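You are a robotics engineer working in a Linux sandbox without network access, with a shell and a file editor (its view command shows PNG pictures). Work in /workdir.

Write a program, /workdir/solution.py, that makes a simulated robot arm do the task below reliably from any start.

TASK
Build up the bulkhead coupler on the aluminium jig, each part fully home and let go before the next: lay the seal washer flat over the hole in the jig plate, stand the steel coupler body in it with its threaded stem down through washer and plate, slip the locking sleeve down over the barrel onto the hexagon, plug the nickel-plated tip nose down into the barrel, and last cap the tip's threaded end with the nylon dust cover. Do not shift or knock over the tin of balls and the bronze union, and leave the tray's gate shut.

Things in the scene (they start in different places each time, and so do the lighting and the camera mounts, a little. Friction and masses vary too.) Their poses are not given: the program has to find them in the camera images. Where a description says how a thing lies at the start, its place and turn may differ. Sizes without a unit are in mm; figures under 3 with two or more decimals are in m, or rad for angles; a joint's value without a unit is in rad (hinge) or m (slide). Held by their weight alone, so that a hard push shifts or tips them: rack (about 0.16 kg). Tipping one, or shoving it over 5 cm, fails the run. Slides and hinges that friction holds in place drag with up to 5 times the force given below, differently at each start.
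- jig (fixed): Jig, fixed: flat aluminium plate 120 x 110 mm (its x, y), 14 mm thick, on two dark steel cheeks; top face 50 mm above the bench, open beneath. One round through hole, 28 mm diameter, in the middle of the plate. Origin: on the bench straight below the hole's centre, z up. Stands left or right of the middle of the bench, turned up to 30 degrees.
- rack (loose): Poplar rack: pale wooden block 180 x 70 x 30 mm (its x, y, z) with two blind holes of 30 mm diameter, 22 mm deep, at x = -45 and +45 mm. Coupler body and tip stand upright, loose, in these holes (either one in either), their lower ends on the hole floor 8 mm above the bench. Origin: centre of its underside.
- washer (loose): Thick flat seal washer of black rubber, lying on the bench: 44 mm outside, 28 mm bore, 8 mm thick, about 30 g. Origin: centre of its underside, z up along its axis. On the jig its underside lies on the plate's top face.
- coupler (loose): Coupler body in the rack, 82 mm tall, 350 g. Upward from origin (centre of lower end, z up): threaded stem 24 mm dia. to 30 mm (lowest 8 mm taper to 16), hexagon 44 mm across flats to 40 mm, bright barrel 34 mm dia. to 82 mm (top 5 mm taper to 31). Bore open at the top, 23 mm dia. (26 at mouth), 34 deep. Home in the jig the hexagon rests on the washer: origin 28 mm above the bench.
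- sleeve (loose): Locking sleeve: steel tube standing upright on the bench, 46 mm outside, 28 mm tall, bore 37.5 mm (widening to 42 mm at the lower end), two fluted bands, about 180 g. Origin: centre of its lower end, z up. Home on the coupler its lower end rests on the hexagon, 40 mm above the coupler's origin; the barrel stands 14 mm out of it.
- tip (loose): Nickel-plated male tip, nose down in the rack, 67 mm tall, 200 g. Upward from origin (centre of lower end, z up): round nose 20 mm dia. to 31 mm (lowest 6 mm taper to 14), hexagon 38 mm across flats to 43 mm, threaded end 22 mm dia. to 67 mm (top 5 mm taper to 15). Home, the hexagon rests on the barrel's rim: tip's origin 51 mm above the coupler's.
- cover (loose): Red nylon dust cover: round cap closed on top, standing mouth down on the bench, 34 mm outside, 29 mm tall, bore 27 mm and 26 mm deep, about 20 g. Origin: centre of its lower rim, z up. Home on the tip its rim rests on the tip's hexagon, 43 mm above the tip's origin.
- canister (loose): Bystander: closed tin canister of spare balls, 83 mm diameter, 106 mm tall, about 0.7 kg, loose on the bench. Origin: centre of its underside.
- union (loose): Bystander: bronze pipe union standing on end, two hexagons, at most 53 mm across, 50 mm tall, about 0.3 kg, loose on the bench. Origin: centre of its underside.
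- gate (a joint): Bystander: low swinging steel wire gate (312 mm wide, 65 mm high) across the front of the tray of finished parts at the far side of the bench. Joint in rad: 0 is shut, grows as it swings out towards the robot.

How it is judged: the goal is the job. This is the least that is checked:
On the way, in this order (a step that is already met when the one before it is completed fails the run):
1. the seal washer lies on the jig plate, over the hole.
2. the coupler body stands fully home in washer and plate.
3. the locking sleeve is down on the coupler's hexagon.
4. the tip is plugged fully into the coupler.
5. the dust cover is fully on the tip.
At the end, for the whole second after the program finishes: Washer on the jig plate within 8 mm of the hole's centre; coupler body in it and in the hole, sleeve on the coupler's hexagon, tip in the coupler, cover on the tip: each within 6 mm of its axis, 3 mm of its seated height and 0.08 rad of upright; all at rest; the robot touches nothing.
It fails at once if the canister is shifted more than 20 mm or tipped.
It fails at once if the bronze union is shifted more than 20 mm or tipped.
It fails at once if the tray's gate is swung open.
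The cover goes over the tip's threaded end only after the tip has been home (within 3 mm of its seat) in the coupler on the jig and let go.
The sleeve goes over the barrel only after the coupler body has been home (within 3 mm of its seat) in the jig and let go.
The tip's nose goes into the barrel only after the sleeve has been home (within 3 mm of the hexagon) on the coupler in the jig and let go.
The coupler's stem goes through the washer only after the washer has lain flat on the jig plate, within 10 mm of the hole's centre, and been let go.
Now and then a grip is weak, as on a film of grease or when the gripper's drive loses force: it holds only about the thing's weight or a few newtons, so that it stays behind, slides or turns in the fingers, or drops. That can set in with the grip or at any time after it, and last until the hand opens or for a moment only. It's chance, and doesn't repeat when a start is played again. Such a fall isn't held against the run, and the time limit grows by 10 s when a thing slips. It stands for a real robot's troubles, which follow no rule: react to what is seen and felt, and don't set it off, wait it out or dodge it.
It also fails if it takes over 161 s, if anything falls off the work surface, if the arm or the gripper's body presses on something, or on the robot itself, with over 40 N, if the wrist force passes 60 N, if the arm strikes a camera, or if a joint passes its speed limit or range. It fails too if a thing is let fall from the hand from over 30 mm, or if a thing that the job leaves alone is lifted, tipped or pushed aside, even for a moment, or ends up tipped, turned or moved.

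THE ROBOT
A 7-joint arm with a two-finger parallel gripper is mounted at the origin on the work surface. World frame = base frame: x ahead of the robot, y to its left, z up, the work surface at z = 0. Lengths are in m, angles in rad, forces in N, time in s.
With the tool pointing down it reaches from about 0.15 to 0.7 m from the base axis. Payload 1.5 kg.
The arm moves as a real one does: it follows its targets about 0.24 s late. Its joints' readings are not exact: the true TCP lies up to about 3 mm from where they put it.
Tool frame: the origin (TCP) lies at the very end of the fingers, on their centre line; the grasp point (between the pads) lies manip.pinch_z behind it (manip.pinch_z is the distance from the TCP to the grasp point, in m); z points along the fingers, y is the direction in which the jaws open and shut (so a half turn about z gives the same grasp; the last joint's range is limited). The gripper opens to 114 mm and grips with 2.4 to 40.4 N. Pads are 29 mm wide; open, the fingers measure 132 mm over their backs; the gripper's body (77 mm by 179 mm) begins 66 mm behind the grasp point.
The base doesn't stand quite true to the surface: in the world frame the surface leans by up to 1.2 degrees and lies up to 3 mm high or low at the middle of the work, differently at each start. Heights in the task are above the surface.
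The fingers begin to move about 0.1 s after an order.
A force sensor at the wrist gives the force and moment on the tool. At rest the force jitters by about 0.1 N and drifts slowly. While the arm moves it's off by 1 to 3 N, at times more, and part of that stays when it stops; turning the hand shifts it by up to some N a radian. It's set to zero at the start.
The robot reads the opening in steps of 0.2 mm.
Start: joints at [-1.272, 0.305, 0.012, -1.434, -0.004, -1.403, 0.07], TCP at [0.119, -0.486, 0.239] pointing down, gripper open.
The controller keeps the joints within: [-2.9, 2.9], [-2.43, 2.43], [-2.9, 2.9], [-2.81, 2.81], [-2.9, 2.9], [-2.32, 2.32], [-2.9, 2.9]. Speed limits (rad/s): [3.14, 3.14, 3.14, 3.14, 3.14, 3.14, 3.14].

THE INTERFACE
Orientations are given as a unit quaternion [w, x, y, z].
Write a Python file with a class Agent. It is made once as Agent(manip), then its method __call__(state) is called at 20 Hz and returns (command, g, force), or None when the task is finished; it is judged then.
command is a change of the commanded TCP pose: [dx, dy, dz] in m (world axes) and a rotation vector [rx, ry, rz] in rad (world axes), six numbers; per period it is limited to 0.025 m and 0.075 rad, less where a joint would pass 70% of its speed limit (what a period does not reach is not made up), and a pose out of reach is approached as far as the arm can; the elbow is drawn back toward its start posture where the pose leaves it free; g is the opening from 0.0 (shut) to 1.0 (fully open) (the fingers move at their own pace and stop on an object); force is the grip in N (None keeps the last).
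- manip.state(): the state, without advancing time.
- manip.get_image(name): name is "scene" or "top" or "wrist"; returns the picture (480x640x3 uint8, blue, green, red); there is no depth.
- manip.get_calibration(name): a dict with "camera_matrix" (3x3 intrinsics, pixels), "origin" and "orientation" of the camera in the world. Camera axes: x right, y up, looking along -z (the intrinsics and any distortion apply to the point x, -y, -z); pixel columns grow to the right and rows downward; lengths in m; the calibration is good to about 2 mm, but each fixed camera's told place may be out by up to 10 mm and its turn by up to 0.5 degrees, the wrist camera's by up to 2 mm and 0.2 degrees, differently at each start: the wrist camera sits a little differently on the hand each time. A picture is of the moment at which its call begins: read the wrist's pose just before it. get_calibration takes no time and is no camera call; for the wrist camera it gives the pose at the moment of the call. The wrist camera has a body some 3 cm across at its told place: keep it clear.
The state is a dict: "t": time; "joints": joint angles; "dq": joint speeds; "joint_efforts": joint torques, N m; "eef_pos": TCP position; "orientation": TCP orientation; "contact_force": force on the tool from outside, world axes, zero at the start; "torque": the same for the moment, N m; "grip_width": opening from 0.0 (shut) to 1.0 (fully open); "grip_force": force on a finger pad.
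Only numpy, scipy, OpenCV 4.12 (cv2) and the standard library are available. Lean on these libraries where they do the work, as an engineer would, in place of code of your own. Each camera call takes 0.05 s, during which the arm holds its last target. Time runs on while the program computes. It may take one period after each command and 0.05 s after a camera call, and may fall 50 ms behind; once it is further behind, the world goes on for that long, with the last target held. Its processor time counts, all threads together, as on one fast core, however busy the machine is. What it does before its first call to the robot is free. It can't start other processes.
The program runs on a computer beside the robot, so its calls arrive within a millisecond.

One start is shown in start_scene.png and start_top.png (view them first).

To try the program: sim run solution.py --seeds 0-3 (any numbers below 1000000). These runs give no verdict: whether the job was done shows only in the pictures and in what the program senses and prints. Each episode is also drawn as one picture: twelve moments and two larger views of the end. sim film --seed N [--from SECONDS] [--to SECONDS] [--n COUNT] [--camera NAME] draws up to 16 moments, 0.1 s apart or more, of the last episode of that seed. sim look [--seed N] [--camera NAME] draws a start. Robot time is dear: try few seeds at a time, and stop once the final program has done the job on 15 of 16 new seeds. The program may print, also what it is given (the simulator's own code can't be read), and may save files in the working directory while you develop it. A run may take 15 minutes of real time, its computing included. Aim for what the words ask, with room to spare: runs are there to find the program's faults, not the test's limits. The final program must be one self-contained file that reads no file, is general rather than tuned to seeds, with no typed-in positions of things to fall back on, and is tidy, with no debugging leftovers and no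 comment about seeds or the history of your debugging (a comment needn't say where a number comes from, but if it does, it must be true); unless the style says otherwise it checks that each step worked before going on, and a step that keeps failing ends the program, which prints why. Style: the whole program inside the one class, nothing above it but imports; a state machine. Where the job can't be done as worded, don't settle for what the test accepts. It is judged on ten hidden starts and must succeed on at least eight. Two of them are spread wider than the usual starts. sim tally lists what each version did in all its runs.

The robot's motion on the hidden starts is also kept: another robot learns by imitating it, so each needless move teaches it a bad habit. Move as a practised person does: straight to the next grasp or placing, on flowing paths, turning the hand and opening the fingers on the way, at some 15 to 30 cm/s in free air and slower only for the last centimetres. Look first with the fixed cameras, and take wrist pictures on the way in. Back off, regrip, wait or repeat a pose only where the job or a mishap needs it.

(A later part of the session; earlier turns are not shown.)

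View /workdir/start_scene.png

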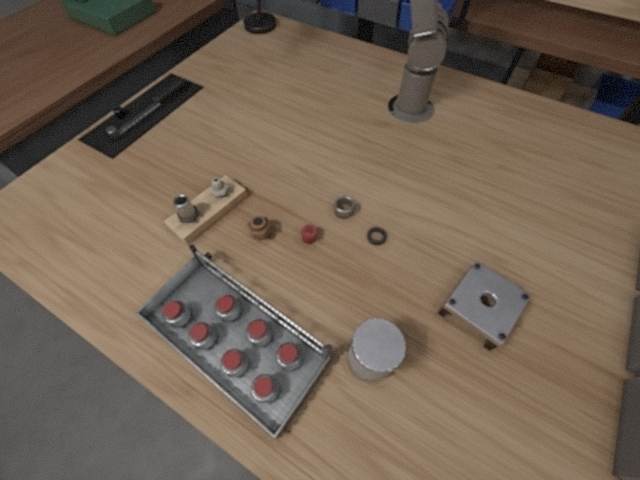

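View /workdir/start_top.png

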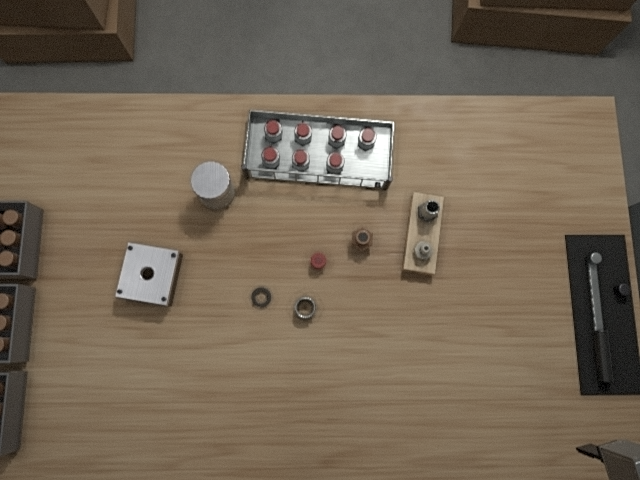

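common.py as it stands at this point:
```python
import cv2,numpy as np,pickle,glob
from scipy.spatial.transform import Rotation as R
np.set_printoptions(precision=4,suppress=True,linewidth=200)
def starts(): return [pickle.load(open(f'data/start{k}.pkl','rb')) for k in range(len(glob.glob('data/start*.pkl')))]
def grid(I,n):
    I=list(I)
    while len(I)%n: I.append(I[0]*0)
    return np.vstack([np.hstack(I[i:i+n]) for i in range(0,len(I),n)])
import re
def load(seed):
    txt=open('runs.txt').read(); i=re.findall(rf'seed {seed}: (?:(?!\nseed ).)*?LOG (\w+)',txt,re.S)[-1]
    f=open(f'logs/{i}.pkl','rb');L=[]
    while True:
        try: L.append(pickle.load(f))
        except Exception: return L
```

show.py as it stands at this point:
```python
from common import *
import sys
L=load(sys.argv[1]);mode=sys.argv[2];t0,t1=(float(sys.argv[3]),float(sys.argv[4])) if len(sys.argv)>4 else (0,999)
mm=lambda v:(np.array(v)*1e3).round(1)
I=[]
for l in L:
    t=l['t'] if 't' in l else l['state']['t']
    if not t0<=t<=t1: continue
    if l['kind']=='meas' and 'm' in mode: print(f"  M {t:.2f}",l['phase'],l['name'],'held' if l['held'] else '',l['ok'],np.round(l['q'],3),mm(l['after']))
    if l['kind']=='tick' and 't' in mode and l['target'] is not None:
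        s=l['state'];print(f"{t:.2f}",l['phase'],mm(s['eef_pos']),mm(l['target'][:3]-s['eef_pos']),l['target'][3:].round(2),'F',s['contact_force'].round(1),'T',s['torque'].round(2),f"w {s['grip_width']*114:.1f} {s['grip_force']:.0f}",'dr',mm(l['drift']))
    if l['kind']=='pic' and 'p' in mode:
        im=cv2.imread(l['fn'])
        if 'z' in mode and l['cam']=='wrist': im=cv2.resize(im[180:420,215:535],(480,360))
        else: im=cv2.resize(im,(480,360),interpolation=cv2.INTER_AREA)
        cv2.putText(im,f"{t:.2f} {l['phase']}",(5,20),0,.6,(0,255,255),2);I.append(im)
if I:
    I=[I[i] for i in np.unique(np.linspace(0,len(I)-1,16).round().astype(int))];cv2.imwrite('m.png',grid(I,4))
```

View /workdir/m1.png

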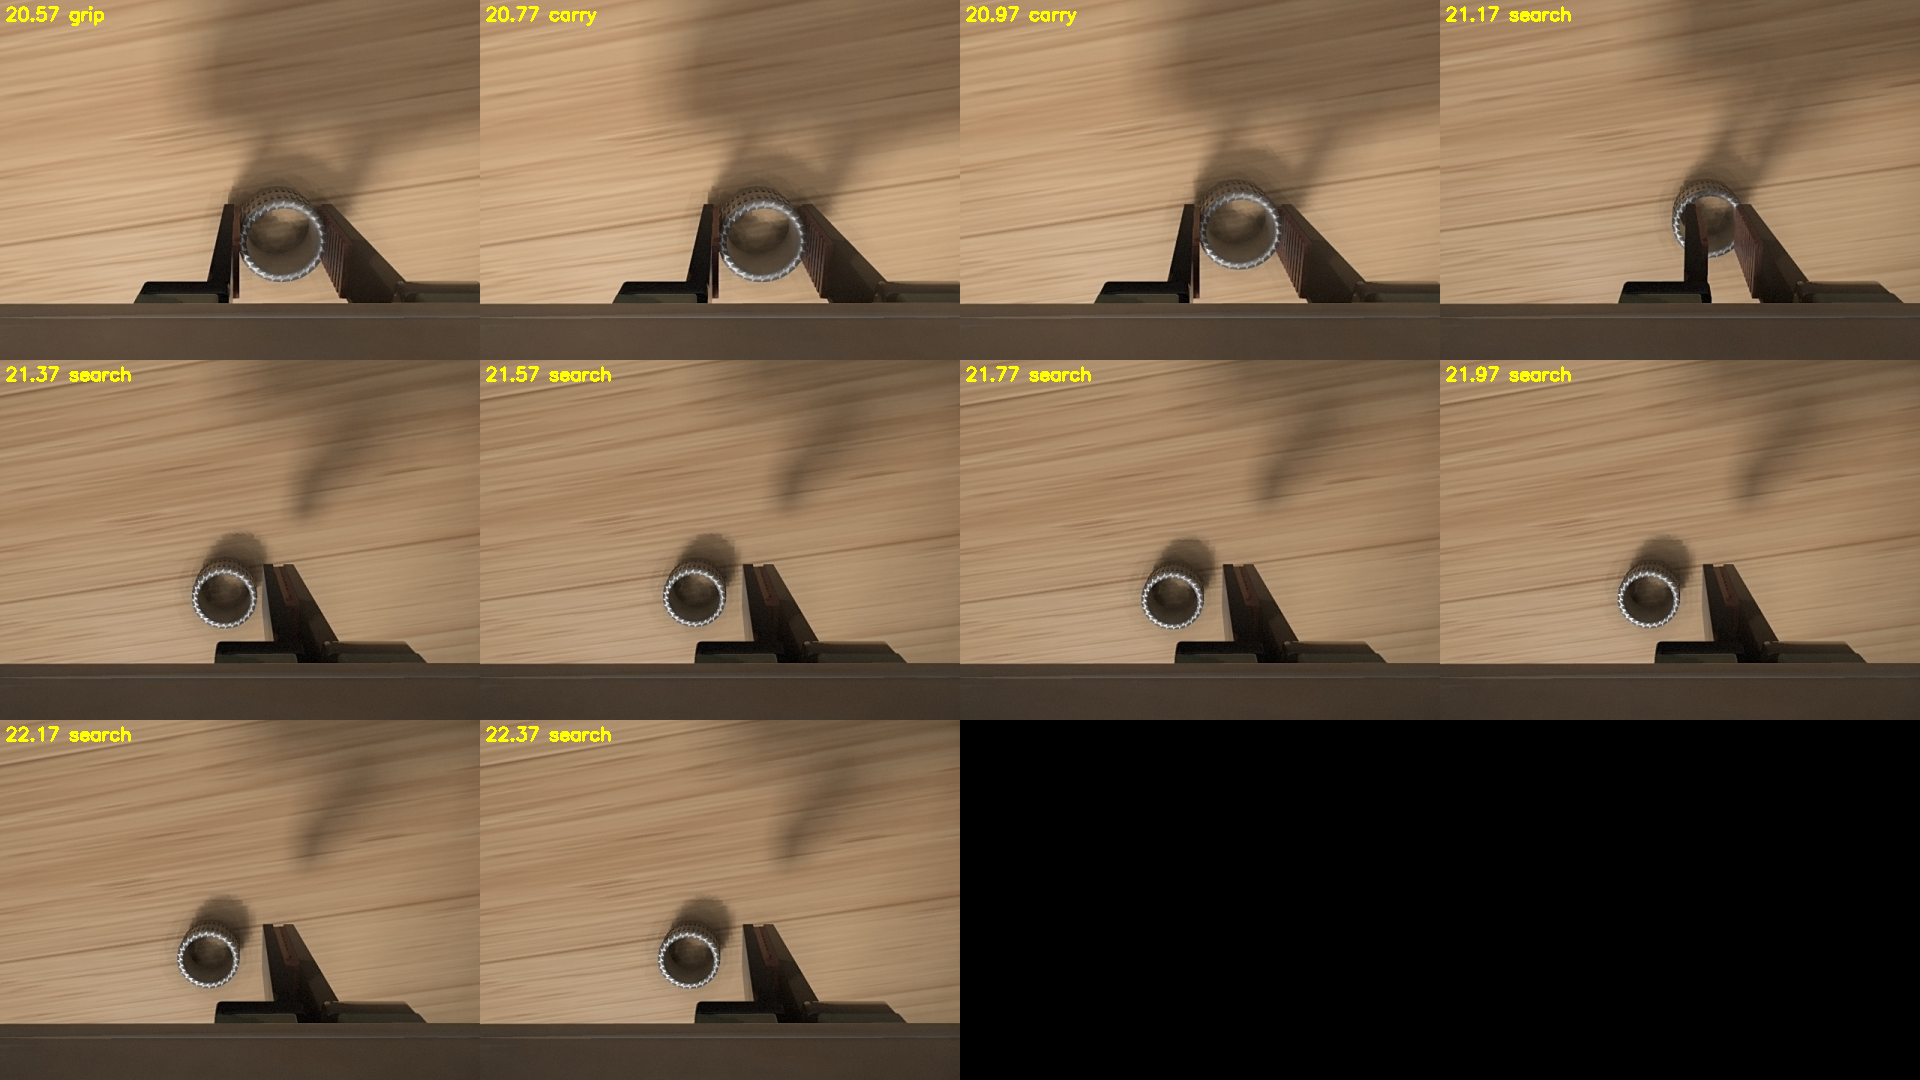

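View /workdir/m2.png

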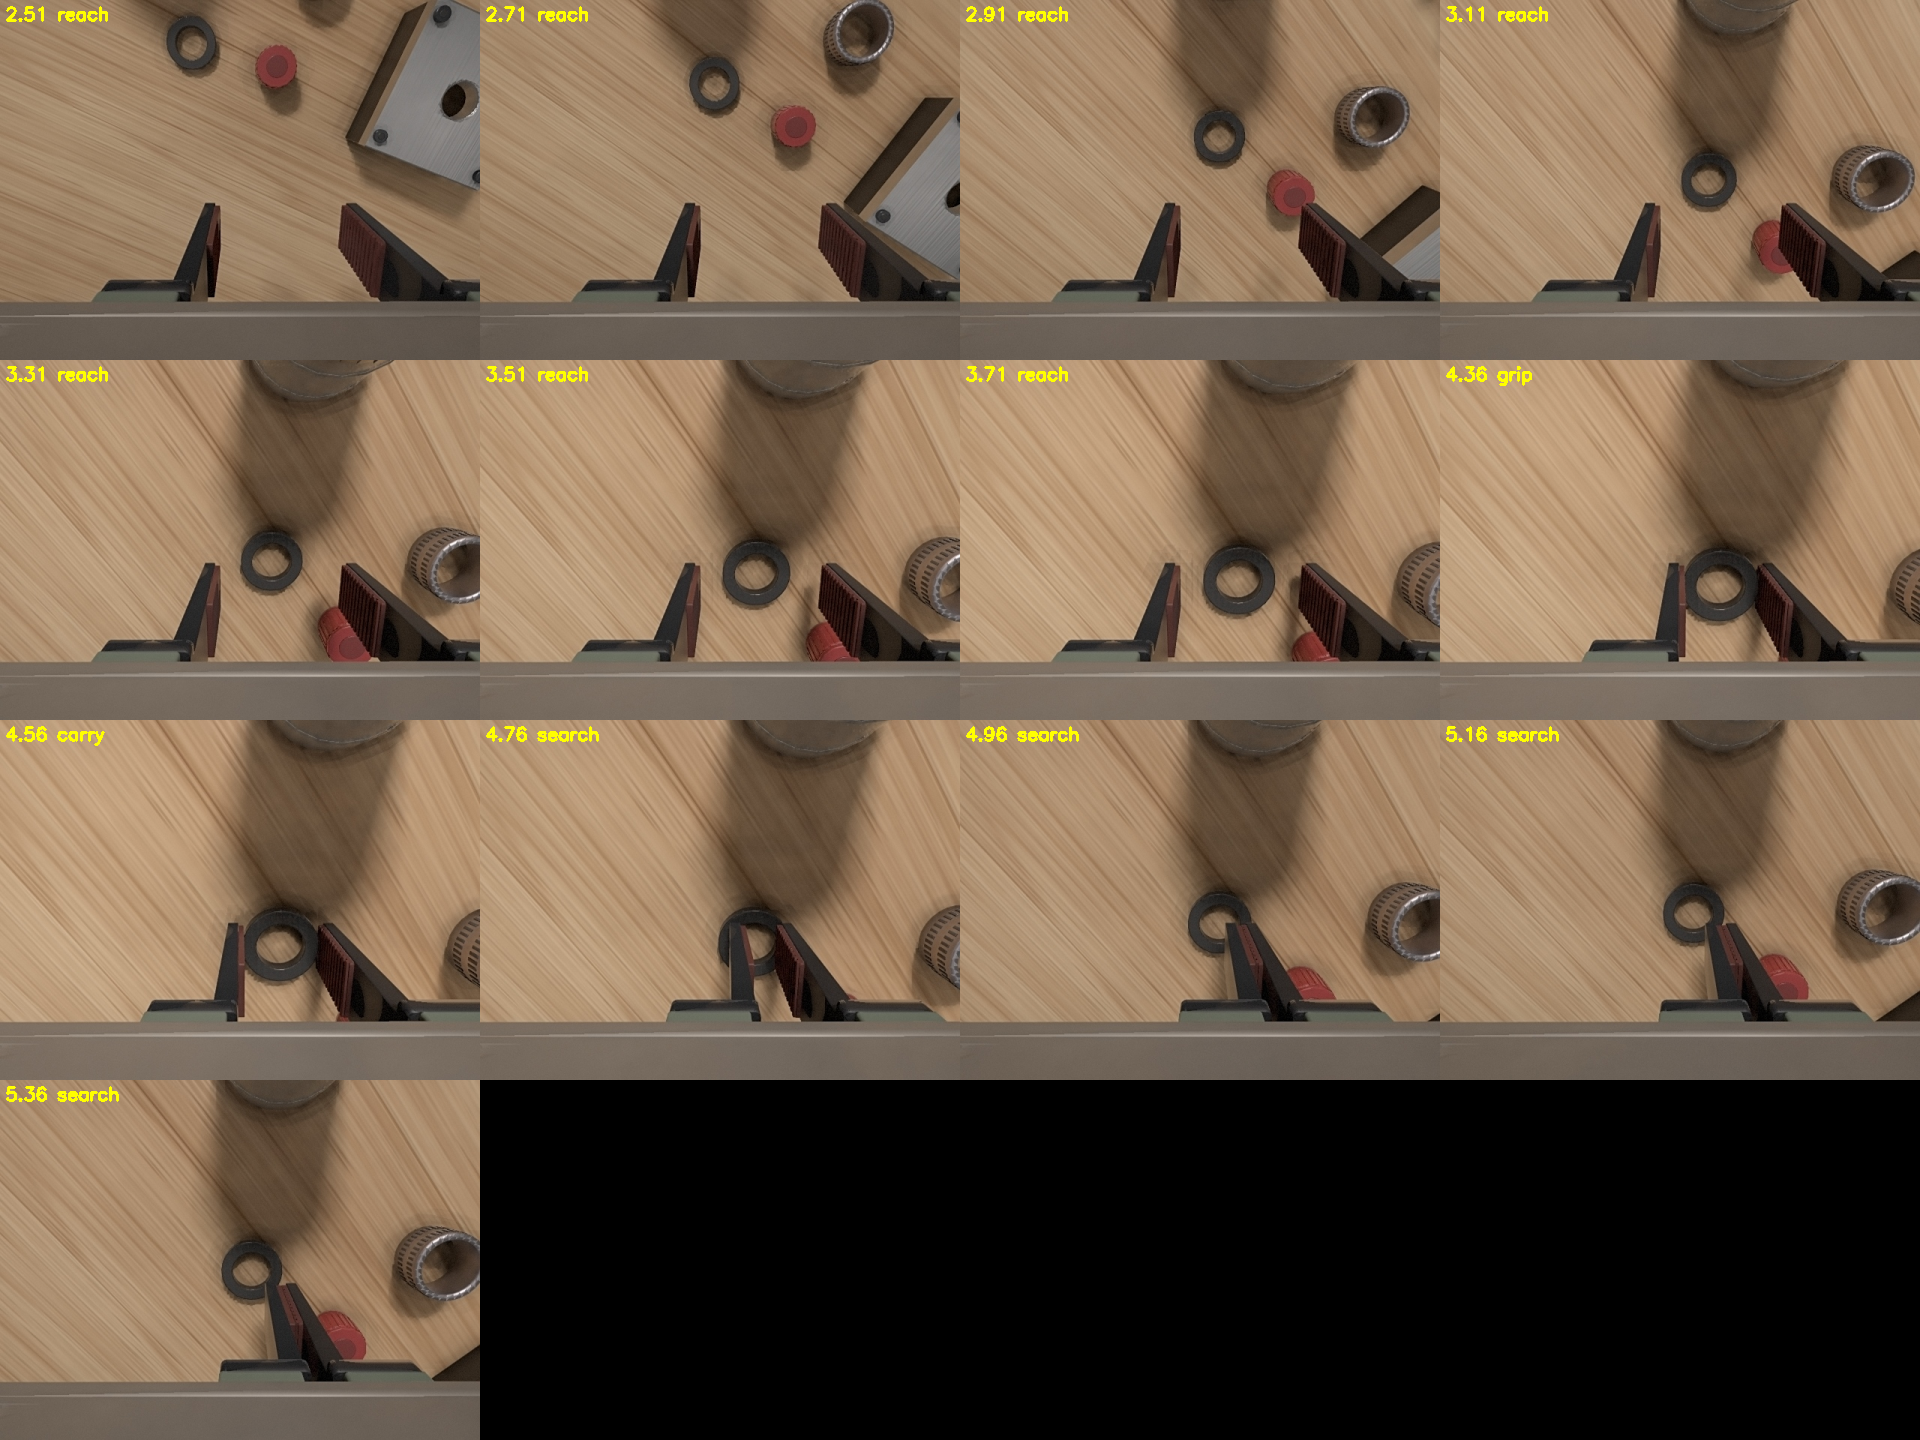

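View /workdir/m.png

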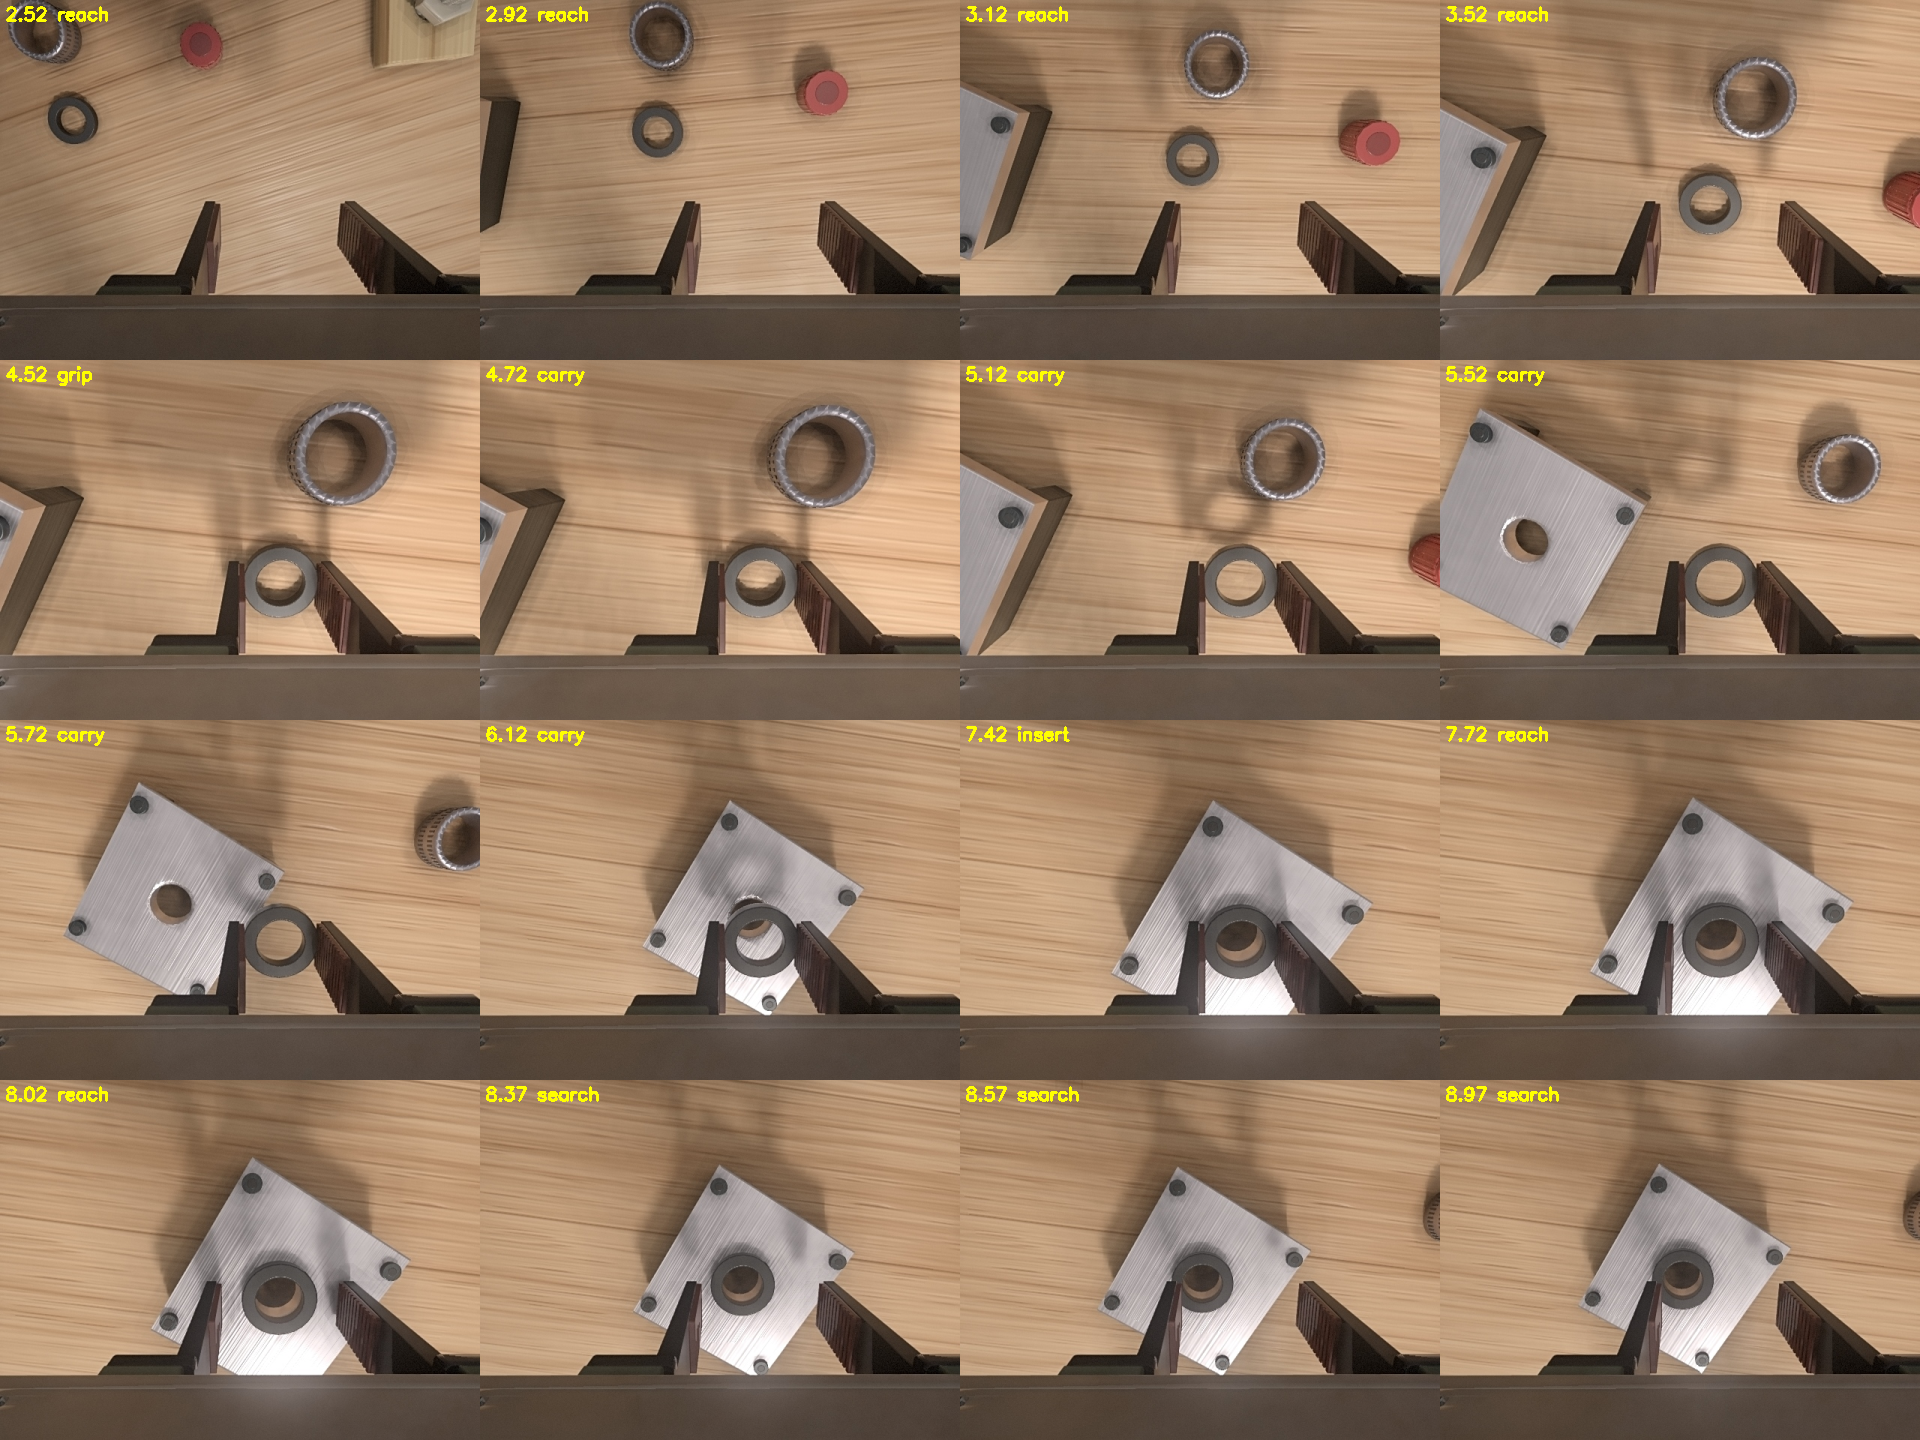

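```bash
cd /workdir; cat > fits.py <<'E'
from common import *
import sys,solution
L=load(sys.argv[1]);t0,t1=float(sys.argv[2]),float(sys.argv[3]);A=solution.Agent;I=[]
for l in L:
    if l['kind']=='pic': p=l
    if l['kind']=='meas' and t0<=l['t']<=t1 and (len(sys.argv)<5 or l['phase'] in sys.argv[4]):
        sh=A.SHAPES[l['name']];c=l['after']+[0,0,sh.top*(-1 if l['held'] else 1)];im=cv2.imread(p['fn'])
        u,v=A.project(l['cam'],c);M=np.array([[2,0,160-2*u],[0,2,160-2*v]]);im=cv2.warpAffine(im,M,(320,320),flags=cv2.INTER_CUBIC)
        a=np.arange(16)*np.pi/8
        for r in sh.rims:
            for q in A.project(l['cam'],c+r*np.c_[np.cos(a),np.sin(a),0*a]): cv2.circle(im,(M@[*q,1]).round().astype(int),1,(0,255,0) if l['ok'] else (255,0,255),-1)
        cv2.putText(im,f"{l['t']:.2f} {l['phase']} {np.round(l['q'],2)}",(3,14),0,.45,(0,255,255),1);I.append(im)
I=[I[i] for i in np.unique(np.linspace(0,len(I)-1,30).round().astype(int))];cv2.imwrite('m.png',grid(I,6))
E
python3 fits.py 2 19 38.5 reach,insert,grip;python3 show.py 2 m 21 26
```

View /workdir/m.png

```text
  M 21.27 grip sleeve held True [0.52  0.562 0.989] [-0.6 -0.5  6.2]
  M 21.47 carry sleeve held True [0.554 0.521 0.996] [-0.8 -0.5  6.6]
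  M 21.67 carry sleeve held True [0.584 0.604 1.   ] [-0.8 -0.5  6.6]
  M 21.87 carry sleeve held True [0.571 0.698 0.998] [-0.9 -0.4  6.7]
  M 22.07 carry sleeve held True [0.62  0.708 0.999] [-1.  -0.4  6.9]
  M 22.27 carry sleeve held True [0.653 0.76  1.   ] [-1.  -0.4  6.9]
  M 22.47 carry sleeve held True [0.659 0.74  0.999] [-1.1 -0.4  7. ]
  M 22.67 carry sleeve held True [0.673 0.719 1.   ] [-1.  -0.4  6.9]
  M 22.87 carry sleeve held True [0.672 0.719 1.   ] [-1.  -0.4  6.9]
  M 23.07 carry sleeve held True [0.638 0.708 1.001] [-1.  -0.4  6.9]
  M 23.27 carry sleeve held True [0.618 0.667 0.999] [-1.  -0.4  6.9]
  M 23.47 carry sleeve held True [0.616 0.708 1.   ] [-0.9 -0.3  6.9]
  M 25.52 insert sleeve held True [0.462 0.375 0.986] [-4.1  0.5  6. ]
  M 25.82 reach sleeve  True [0.456 0.427 1.001] [357.9 309.6  73.7]
  M 25.97 reach sleeve  False [0.465 0.281 0.983] [357.9 309.6  73.7]
```

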